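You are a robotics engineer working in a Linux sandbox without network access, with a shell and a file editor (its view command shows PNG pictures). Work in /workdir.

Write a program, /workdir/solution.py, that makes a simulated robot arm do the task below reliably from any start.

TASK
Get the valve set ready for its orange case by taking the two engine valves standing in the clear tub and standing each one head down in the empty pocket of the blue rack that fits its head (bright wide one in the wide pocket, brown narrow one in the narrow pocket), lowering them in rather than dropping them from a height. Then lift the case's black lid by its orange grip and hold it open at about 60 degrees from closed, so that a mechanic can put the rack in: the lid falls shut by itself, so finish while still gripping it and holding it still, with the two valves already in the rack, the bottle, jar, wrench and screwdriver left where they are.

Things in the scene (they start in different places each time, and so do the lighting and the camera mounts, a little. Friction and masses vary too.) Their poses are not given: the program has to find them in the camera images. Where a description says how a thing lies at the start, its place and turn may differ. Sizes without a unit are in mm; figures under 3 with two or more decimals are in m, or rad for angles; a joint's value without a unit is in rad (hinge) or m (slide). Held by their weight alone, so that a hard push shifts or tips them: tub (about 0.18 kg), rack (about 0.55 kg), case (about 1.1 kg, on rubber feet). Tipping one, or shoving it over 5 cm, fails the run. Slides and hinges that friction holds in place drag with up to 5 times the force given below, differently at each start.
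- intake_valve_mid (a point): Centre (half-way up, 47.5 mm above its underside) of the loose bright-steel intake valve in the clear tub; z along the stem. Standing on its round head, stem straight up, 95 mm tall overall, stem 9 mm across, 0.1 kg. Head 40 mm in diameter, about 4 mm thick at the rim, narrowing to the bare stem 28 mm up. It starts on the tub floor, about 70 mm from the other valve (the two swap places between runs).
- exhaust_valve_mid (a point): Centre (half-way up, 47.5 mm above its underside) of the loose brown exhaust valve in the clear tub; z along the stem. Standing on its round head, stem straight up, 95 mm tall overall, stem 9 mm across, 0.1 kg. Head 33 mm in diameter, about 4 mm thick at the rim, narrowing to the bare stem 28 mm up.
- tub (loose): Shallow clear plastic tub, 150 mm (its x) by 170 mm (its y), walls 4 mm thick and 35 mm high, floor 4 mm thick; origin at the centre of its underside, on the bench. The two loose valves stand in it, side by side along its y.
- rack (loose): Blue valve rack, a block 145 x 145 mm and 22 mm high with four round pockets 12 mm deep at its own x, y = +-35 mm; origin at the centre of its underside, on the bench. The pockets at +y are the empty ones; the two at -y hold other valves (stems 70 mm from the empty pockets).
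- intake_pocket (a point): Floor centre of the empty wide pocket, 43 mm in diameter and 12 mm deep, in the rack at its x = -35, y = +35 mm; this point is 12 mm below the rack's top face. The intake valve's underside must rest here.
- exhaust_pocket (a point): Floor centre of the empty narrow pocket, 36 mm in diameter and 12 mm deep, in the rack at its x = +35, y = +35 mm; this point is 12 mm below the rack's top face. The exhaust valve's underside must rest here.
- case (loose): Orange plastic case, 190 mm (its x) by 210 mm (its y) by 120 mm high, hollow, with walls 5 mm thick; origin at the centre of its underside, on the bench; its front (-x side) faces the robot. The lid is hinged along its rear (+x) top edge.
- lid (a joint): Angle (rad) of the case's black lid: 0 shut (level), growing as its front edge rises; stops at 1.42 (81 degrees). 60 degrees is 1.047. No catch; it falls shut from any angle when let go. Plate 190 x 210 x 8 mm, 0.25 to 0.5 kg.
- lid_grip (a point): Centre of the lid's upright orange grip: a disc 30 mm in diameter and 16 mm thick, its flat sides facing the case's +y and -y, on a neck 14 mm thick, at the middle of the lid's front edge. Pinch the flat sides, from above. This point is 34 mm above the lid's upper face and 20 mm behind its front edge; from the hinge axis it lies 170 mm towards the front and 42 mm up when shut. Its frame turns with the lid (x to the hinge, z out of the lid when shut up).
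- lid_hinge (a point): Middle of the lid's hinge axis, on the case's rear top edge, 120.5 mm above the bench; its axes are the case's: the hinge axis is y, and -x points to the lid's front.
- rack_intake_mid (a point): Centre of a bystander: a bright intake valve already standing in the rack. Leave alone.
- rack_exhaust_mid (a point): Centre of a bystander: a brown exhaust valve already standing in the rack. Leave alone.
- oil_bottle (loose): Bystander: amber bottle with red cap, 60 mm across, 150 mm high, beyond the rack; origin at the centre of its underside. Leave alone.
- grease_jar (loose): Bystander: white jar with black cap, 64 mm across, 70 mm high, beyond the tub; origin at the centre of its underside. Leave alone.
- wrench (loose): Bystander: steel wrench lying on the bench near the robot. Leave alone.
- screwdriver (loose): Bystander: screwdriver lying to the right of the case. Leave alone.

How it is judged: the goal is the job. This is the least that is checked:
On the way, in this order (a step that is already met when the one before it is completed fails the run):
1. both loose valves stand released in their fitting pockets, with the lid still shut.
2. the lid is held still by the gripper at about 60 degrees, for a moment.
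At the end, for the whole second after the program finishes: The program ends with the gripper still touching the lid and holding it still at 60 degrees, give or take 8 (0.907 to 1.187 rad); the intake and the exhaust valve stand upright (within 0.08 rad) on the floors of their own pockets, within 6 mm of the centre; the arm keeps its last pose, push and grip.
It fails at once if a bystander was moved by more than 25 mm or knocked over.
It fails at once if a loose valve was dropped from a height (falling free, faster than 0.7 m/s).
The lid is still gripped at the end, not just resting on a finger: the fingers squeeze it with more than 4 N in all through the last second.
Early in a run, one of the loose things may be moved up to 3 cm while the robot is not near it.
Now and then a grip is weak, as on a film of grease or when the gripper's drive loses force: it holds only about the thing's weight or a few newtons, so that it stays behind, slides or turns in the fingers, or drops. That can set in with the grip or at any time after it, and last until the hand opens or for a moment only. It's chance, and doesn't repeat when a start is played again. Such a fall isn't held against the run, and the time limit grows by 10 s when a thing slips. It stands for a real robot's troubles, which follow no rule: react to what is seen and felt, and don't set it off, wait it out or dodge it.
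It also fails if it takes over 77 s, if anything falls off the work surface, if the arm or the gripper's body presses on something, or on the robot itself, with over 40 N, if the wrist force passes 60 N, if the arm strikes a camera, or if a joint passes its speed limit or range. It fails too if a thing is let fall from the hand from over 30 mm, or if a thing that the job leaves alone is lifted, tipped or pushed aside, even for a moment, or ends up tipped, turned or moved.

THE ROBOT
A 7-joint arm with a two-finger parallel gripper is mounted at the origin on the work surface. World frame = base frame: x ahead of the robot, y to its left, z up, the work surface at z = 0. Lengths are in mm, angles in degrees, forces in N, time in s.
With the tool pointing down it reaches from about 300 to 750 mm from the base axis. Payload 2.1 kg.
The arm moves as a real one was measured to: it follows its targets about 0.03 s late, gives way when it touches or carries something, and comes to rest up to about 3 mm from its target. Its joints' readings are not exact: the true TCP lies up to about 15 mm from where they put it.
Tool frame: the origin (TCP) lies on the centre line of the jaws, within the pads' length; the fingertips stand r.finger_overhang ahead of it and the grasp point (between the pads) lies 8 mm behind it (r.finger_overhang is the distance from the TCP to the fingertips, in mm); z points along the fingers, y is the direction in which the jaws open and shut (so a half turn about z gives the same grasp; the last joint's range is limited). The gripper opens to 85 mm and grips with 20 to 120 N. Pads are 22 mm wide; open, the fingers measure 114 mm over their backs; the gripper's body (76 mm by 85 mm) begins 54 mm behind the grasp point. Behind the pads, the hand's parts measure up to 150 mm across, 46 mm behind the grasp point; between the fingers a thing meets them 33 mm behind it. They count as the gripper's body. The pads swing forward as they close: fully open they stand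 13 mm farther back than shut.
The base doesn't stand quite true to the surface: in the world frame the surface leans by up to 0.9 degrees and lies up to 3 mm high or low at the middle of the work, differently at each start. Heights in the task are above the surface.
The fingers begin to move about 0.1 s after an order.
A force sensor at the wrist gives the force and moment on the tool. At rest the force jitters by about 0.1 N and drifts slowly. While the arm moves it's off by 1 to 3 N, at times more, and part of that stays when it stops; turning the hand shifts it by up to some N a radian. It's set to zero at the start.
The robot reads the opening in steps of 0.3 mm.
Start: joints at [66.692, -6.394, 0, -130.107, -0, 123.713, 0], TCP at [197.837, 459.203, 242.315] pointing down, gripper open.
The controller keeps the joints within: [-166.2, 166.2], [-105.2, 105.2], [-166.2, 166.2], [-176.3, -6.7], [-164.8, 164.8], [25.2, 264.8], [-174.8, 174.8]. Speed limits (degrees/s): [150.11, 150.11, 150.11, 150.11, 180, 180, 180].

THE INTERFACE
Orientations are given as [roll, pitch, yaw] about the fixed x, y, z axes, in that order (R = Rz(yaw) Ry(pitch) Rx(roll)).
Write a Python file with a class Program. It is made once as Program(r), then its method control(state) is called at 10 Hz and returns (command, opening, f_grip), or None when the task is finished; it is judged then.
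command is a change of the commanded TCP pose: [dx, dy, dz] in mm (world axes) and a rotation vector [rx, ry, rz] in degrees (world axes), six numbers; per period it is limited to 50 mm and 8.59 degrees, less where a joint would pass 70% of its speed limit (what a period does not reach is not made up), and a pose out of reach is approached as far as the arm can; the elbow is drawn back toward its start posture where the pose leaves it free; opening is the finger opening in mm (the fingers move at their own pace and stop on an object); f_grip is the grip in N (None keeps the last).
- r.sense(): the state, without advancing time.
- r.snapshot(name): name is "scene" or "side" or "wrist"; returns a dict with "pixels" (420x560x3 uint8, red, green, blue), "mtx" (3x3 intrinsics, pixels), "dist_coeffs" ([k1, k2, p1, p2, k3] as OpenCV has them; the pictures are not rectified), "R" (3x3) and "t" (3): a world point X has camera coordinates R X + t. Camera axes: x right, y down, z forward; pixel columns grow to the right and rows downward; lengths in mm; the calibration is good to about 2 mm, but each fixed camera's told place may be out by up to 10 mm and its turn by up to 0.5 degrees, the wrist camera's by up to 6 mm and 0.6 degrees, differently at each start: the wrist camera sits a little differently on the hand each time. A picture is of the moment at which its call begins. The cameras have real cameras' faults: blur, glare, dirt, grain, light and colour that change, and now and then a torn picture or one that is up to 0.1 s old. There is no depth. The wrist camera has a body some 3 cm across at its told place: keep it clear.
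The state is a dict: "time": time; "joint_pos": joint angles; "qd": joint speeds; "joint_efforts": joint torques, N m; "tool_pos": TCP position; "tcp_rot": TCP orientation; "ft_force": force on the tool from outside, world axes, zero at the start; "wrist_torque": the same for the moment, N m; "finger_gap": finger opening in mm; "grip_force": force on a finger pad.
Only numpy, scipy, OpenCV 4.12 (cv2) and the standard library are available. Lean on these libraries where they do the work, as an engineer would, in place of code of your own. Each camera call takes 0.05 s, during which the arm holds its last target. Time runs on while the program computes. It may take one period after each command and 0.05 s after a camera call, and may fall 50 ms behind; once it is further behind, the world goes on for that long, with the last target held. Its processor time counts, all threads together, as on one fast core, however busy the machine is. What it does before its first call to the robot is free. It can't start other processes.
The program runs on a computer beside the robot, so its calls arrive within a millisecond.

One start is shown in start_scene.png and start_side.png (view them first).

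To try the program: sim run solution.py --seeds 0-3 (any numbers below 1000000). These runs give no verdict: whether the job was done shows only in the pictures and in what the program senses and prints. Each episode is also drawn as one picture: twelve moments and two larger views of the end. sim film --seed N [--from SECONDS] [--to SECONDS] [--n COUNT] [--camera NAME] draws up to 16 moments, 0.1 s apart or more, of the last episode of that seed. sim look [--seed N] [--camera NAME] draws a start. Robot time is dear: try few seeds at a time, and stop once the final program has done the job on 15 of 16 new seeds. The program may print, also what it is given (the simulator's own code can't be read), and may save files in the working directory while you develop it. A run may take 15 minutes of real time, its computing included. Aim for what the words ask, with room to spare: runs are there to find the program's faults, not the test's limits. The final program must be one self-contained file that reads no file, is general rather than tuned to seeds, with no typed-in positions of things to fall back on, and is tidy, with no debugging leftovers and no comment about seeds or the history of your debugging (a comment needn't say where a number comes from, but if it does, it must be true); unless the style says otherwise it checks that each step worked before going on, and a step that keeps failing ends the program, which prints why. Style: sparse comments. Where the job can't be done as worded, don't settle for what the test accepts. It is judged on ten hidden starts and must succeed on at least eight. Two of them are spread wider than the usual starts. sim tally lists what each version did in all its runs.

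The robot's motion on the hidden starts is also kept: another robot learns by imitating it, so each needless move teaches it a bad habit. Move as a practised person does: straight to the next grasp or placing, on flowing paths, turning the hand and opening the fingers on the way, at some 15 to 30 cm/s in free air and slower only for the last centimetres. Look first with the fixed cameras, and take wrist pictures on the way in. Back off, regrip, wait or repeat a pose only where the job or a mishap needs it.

View /workdir/start_scene.png

View /workdir/start_side.png

```bash
cd /workdir; ls -la; sim --help; sim run --help; sim look --help; sim film --help; nproc; python3 -c "import cv2,scipy,numpy;print(cv2.__version__,scipy.__version__,numpy.__version__)"
```

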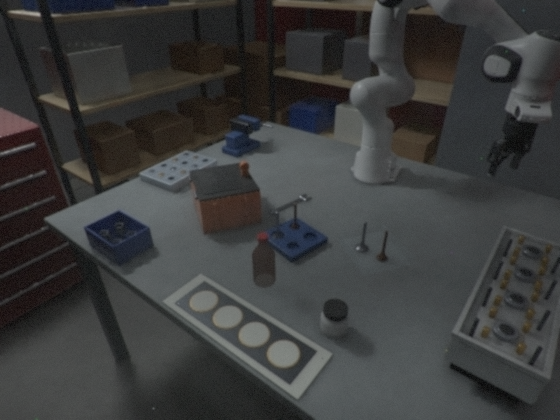

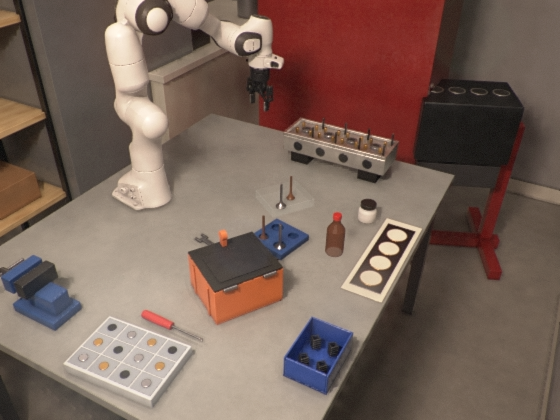

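```text
total 668
drwxr-xr-x  3 agent agent   4096 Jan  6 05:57 .
drwxr-xr-x 23 root  root    4096 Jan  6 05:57 ..
drwxr-xr-x  2 agent agent   4096 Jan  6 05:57 pics
-rw-r--r--  1 agent agent 332474 Jan  1  1970 start_scene.png
-rw-r--r--  1 agent agent 333228 Jan  1  1970 start_side.png
usage: sim [-h] {run,look,film,tally} ...

positional arguments:
  {run,look,film,tally}

options:
  -h, --help            show this help message and exit
usage: sim run [-h] [--seeds SEEDS] [--film] program

positional arguments:
  program

options:
  -h, --help     show this help message and exit
  --seeds SEEDS
  --film
usage: sim look [-h] [--seed SEED] [--camera CAMERA]

options:
  -h, --help       show this help message and exit
  --seed SEED
  --camera CAMERA
usage: sim film [-h] [--seed SEED] [--from START] [--to STOP] [--n N]
                [--camera CAMERA]

options:
  -h, --help       show this help message and exit
  --seed SEED
  --from START
  --to STOP
  --n N
  --camera CAMERA
4
4.12.0 1.16.1 2.3.5
```

```bash
cd /workdir; mkdir -p d; cat > probe.py <<'E'
import numpy as np, pickle, time, os
class Program:
    def __init__(s,r):
        s.r=r
        print([a for a in dir(r) if not a.startswith('_')], r.finger_overhang)
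    def control(s,st):
        print(st)
        o={n:[s.r.snapshot(n) for i in range(3)] for n in('scene','side','wrist')}
        o['st']=st
        for n in('scene','side','wrist'):
            print(n,{k:v for k,v in o[n][0].items() if k!='pixels'}, -np.array(o[n][0]['R']).T@o[n][0]['t'])
        pickle.dump(o,open('d/p%d.pkl'%len(os.listdir('d')),'wb'))
        return None
E
time sim run probe.py --seeds 0; ls d pics; sim look --seed 1; sim look --seed 1 --camera wrist
```

```text
seed 0: ran (1.75 s)
  peaks (forces smoothed over 0.04 s; joint_speed as a share of its limit): {'wrist_N': 0.03, 'joint_speed': 0.0}
  printed:
    ['PlanningError', 'finger_overhang', 'sense', 'snapshot'] 11.0
    {'time': 0.0, 'joint_pos': array([ 6.66817589e+01, -6.43943911e+00,  1.20728808e-04, -1.30244720e+02,
           -3.74536876e-03,  1.23738186e+02,  1.20229775e-04]), 'qd': array([-0.12499712, -0.07445718, -0.11166446,  0.01540888,  0.06034322,
            0.19345259,  0.00116822]), 'joint_efforts': array([-2.55985519e-02, -2.73794808e+01, -1.30009714e-01,  2.35488710e+01,
            6.59011983e-01,  2.57277107e+00,  9.98256043e-02]), 'tool_pos': array([197.61290976, 458.42388611, 241.66115536]), 'tcp_rot': array([1.79996874e+02, 6.70950961e-02, 6.66838388e+01]), 'ft_force': array([0., 0., 0.]), 'wrist_torque': array([-0.00225132, -0.00145624, -0.00338634]), 'grip_force': 0.0, 'finger_gap': 85.39999999999999}
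    scene {'mtx': array([[376.075,   0.   , 280.375],
           [  0.   , 375.9  , 209.85 ],
           [  0.   ,   0.   ,   1.   ]]), 'dist_coeffs': array([-0.028 ,  0.0185,  0.    ,  0.    ,  0.    ]), 'R': array([[-0.62788435,  0.77809408,  0.01818942],
           [ 0.43382909,  0.36929113, -0.8218372 ],
           [-0.64618385, -0.50812761, -0.56943197]]), 't': array([ 360.54646657, -133.17586953, 1503.49388723])} [1255.69051412  532.60835576  740.13046676]
    side {'mtx': array([[532.46666667,   0.        , 284.98333333],
           [  0.        , 532.46666667, 223.5       ],
           [  0.        ,   0.        ,   1.        ]]), 'dist_coeffs': array([-0.0007,  0.    ,  0.    ,  0.    ,  0.    ]), 'R': array([[ 0.87921621,  0.47629159,  0.01118819],
           [ 0.27427169, -0.48681401, -0.82932934],
           [-0.38955602,  0.7322284 , -0.55864807]]), 't': array([-473.58576731,  -68.62690754, 2019.28114249])} [ 1221.829827   -1286.41863278  1076.45178198]
    wrist {'mtx': array([[292.01666667,   0.        , 279.5       ],
           [  0.        , 296.15833333, 209.5       ],
           [  0.        ,   0.        ,   1.        ]]), 'dist_coeffs': array([-0.0428, -0.001 ,  0.    ,  0.    ,  0.    ]), 'R': array([[-9.18231258e-01,  3.96044624e-01, -1.13897909e-04],
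           [ 3.80337512e-01,  8.81894363e-01,  2.78578013e-01],
           [ 1.10429770e-01,  2.55755720e-01, -9.60413597e-01]]), 't': array([  -4.49400606, -515.79285117,  238.77541659])} [165.68091856 395.58645629 373.01119259]
1 run
d:
p0.pkl

pics:
picture: /workdir/pics/look_1.png
picture: /workdir/pics/look_2.png

real	0m12.307s
user	0m0.030s
sys	0m0.017s
```

```bash
cd /workdir; for s in 2 3 4 5 6 7; do sim look --seed $s --camera side; done; python3 -c "
import pickle,cv2,numpy as np
o=pickle.load(open('d/p0.pkl','rb'))
for n in('scene','side','wrist'):
    cv2.imwrite('d/%s.png'%n,cv2.resize(o[n][0]['pixels'][...,::-1],None,fx=2.5,fy=2.5,interpolation=cv2.INTER_CUBIC))
print(cv2.imread('pics/look_1.png').shape)
"; sim tally
```

View /workdir/d/side.png

View /workdir/d/scene.png

View /workdir/d/wrist.png

```text
picture: /workdir/pics/look_3.png
picture: /workdir/pics/look_4.png
picture: /workdir/pics/look_5.png
picture: /workdir/pics/look_6.png
picture: /workdir/pics/look_7.png
picture: /workdir/pics/look_8.png
(420, 560, 3)
version 1, probe.py: 1 runs, on seeds 0; peak wrist force 0 N, highest fall 0 mm, largest shift of a thing to be left alone 0 mm
The program as it stands hasn't run.
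```

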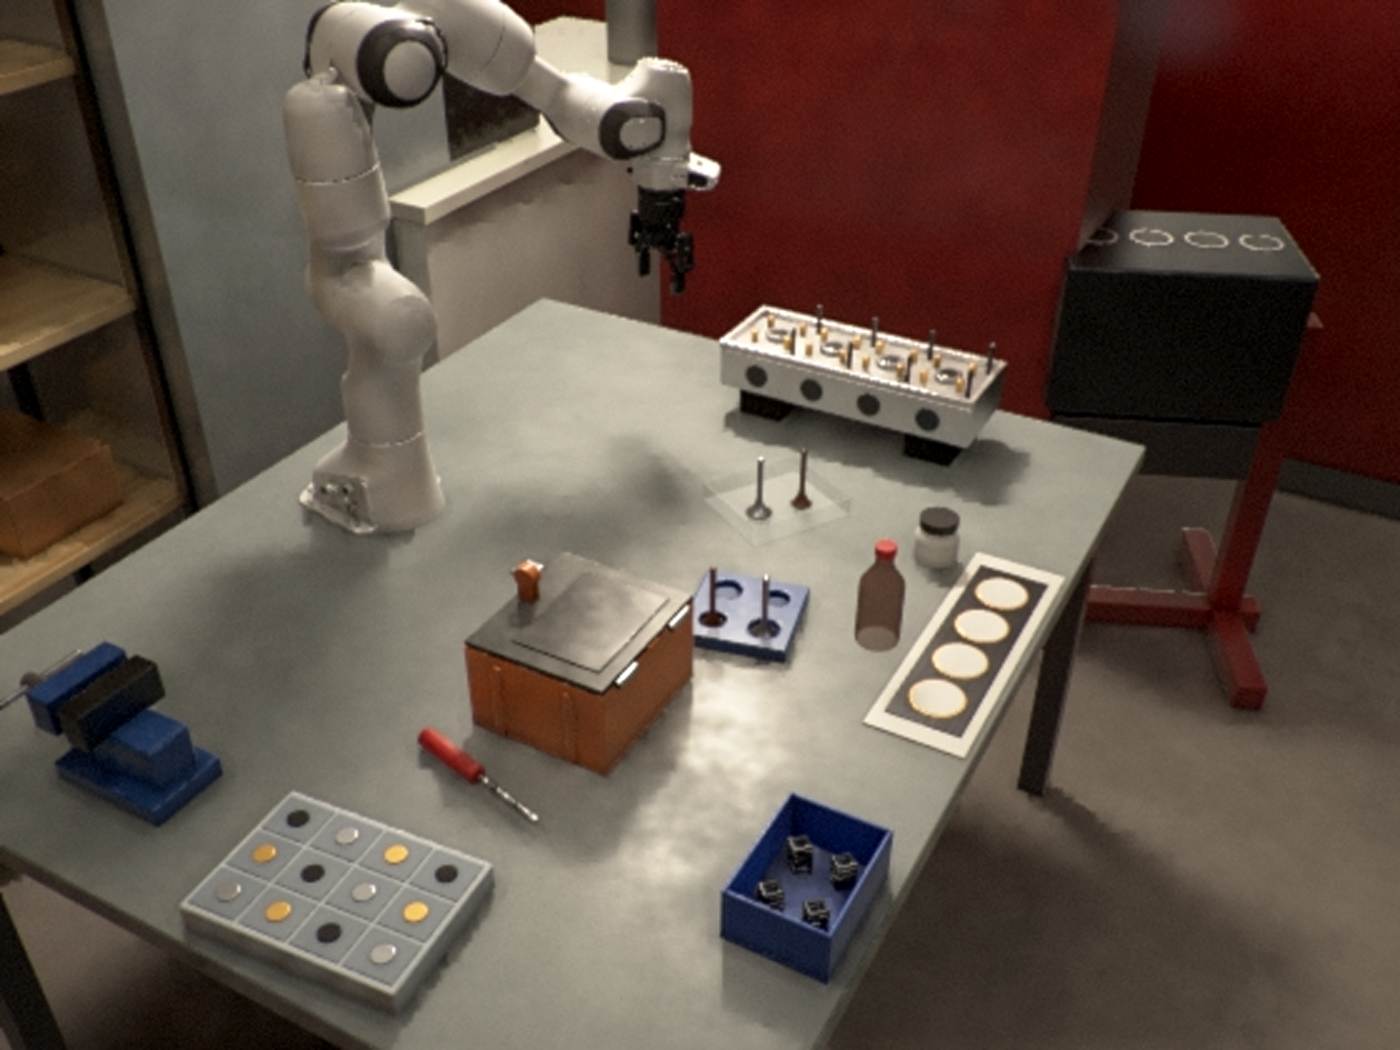

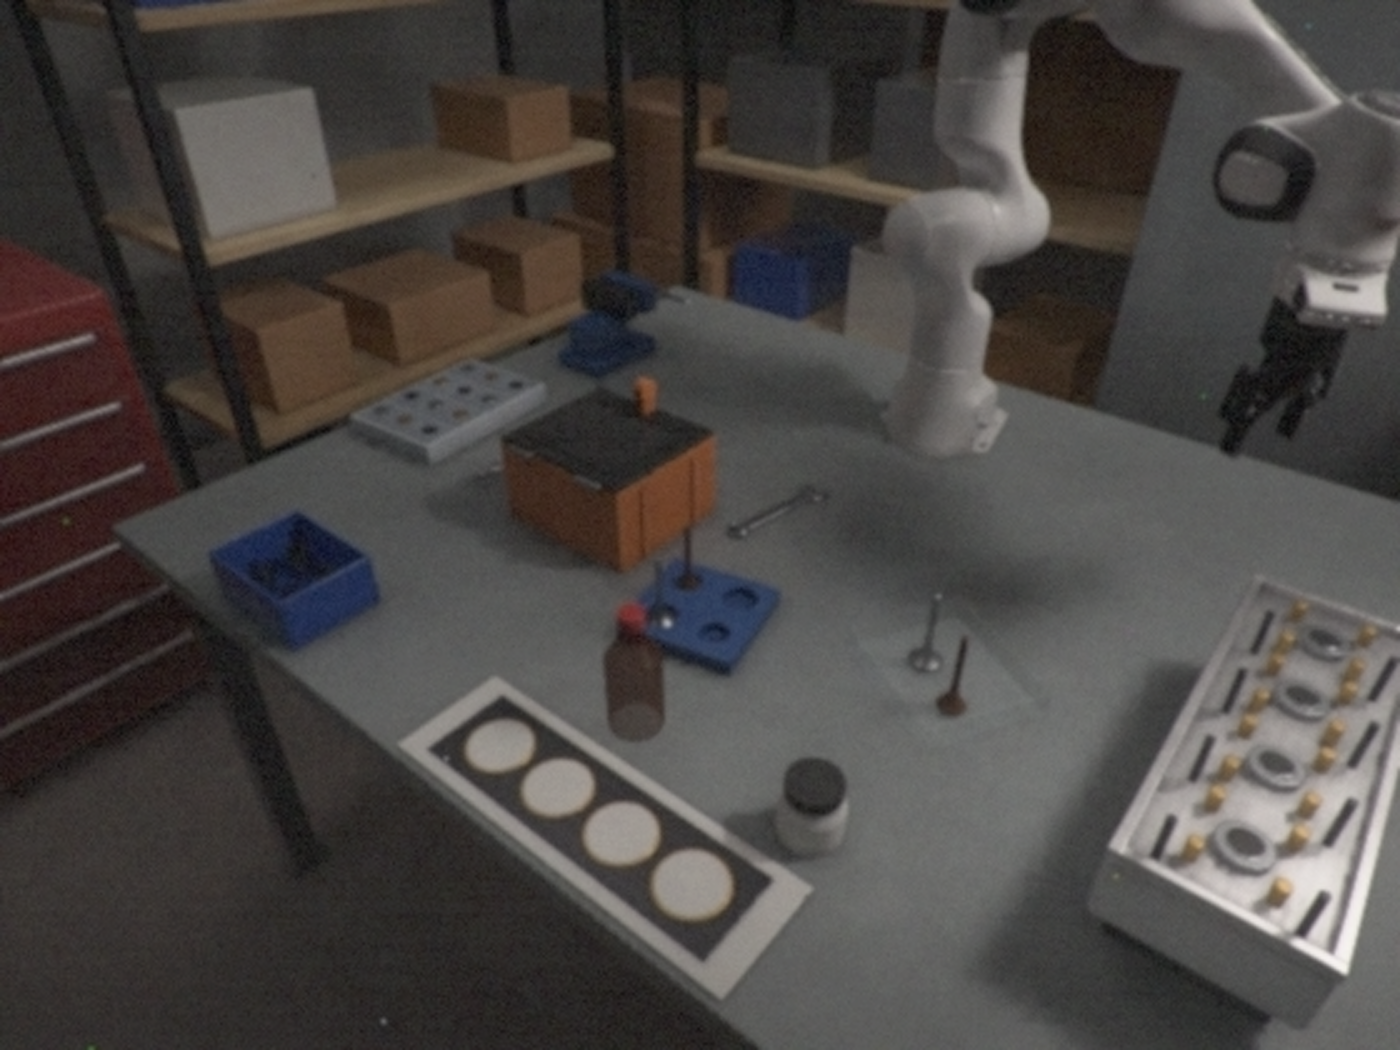

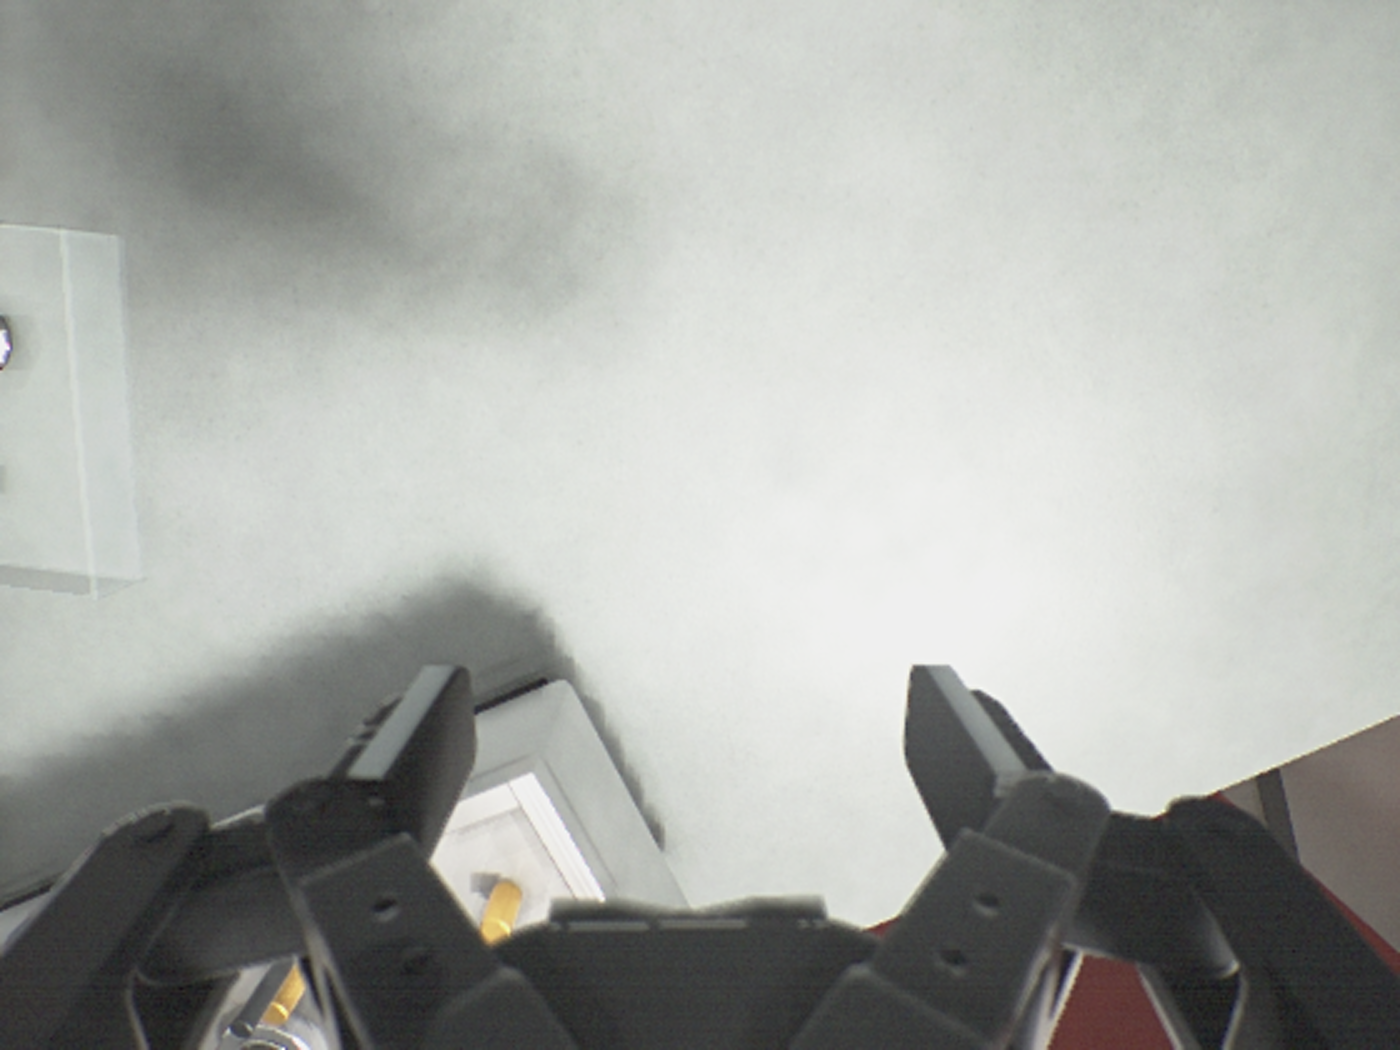

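```bash
cd /workdir; for s in 8 9 10 11 12 13; do sim look --seed $s --camera side; done >/dev/null; python3 -c "
import cv2,numpy as np
ims=[cv2.resize(cv2.imread('pics/look_%d.png'%i)[130:370,110:430],None,fx=1.5,fy=1.5) for i in range(3,15)]
cv2.imwrite('d/m.png',np.vstack([np.hstack(ims[i:i+4]) for i in (0,4,8)]))
"
```

View /workdir/d/m.png

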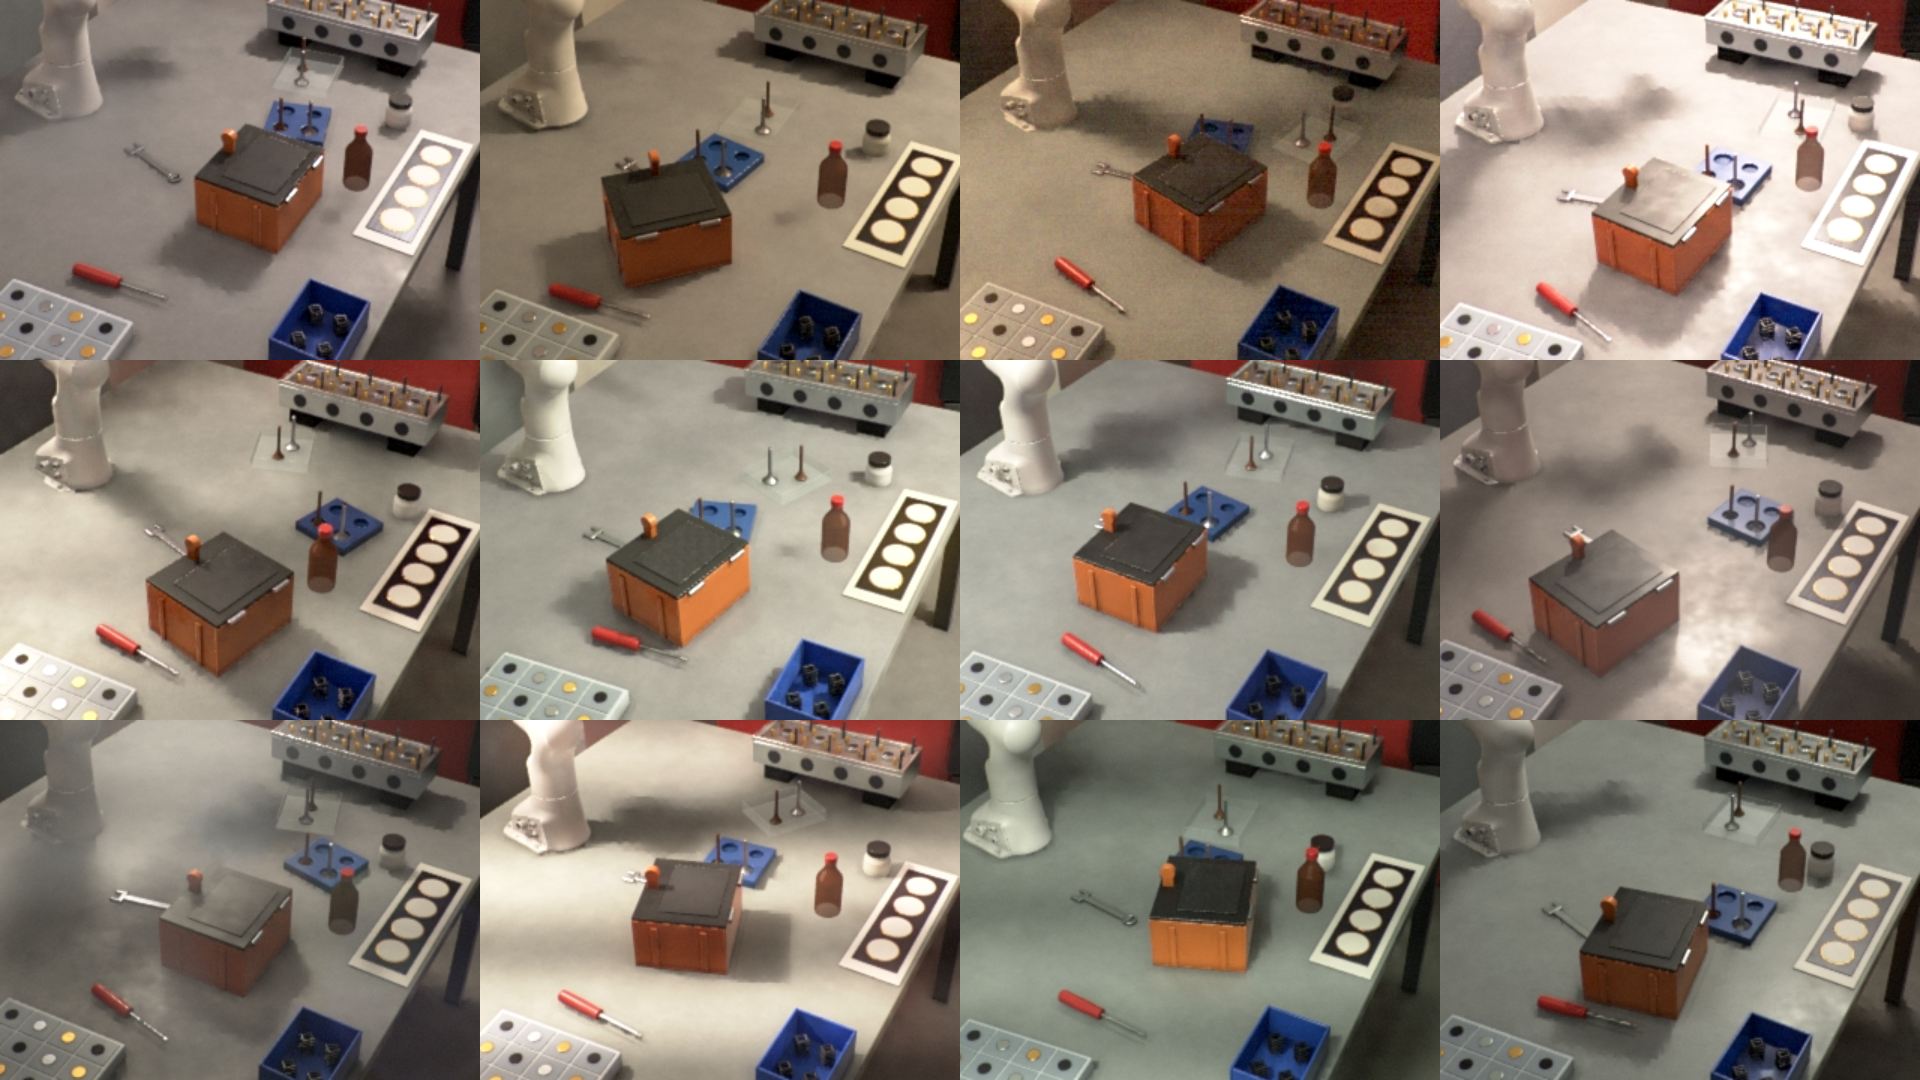

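```bash
cd /workdir; cat > probe.py <<'E'
import numpy as np, pickle, time, os
from scipy.spatial.transform import Rotation as Ro
class Program:
    def __init__(s,r):
        s.r=r; s.pics=[]; s.log=[]; s.g=s.run()
    def snap(s,n):
        st=s.r.sense(); p=s.r.snapshot(n); p['name']=n; p['st']=st; s.pics.append(p)
    def go(s,p,yaw,T,op,snap=()):
        p0=s.p.copy(); y0=s.y; n=int(T*10)
        for i in range(1,n+1):
            u=i/n; u=u*u*(3-2*u)
            q=p0+(np.array(p)-p0)*u; y=y0+(yaw-y0)*u
            if i in snap: s.snap('wrist')
            c=[*(q-s.p),0,0,y-s.y]; s.p=q; s.y=y
            yield c,op,40
    def run(s):
        s.p=s.st['tool_pos'].copy(); s.y=s.st['tcp_rot'][2]
        for n in('scene','side','wrist','scene','side'): s.snap(n)
        for p,op in(((450,290,200),40),((520,60,230),9),((460,-200,270),50)):
            yield from s.go(p,0,1.6,op,(12,))
            yield from s.go(p,0,.4,op)
            s.snap('wrist')
    def control(s,st):
        s.st=st
        c=next(s.g,None)
        s.log.append((st,s.p.copy(),s.y))
        if c is None: pickle.dump((s.pics,s.log),open('d/s%d.pkl'%len([f for f in os.listdir('d') if f[0]=='s' and f.endswith('pkl')]),'wb'))
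        return c
E
time sim run probe.py --seeds 1; sim run probe.py --seeds 3-5; sim run probe.py --seeds 10;sim run probe.py --seeds 12; ls d pics
```

```text
seed 1: ran (7.85 s)
  peaks (forces smoothed over 0.04 s; joint_speed as a share of its limit): {'wrist_N': 2.87, 'joint_speed': 0.22}
seed 1 drawn, picture: /workdir/pics/film_2_1.png
1 run
seed 3: ran (7.85 s)
  peaks (forces smoothed over 0.04 s; joint_speed as a share of its limit): {'wrist_N': 2.88, 'joint_speed': 0.22}
seed 4: ran (7.85 s)
  peaks (forces smoothed over 0.04 s; joint_speed as a share of its limit): {'wrist_N': 2.86, 'joint_speed': 0.22}
seed 5: ran (7.85 s)
  peaks (forces smoothed over 0.04 s; joint_speed as a share of its limit): {'wrist_N': 2.86, 'joint_speed': 0.22}
seed 3 drawn, picture: /workdir/pics/film_5_3.png
seed 4 drawn, picture: /workdir/pics/film_5_4.png
seed 5 drawn, picture: /workdir/pics/film_5_5.png
3 run
seed 10: ran (7.85 s)
  peaks (forces smoothed over 0.04 s; joint_speed as a share of its limit): {'wrist_N': 2.87, 'joint_speed': 0.22}
seed 10 drawn, picture: /workdir/pics/film_6_10.png
1 run
seed 12: ran (7.85 s)
  peaks (forces smoothed over 0.04 s; joint_speed as a share of its limit): {'wrist_N': 2.88, 'joint_speed': 0.22}
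seed 12 drawn, picture: /workdir/pics/film_7_12.png
1 run
d:
m.png
p0.pkl
s0.pkl
s1.pkl
s2.pkl
s3.pkl
s4.pkl
s5.pkl
scene.png
side.png
wrist.png

pics:
film_2_1.png
film_5_3.png
film_5_4.png
film_5_5.png
film_6_10.png
film_7_12.png
look_1.png
look_10.png
look_11.png
look_12.png
look_13.png
look_14.png
look_2.png
look_3.png
look_4.png
look_5.png
look_6.png
look_7.png
look_8.png
look_9.png

real	0m22.095s
user	0m0.044s
sys	0m0.024s
```

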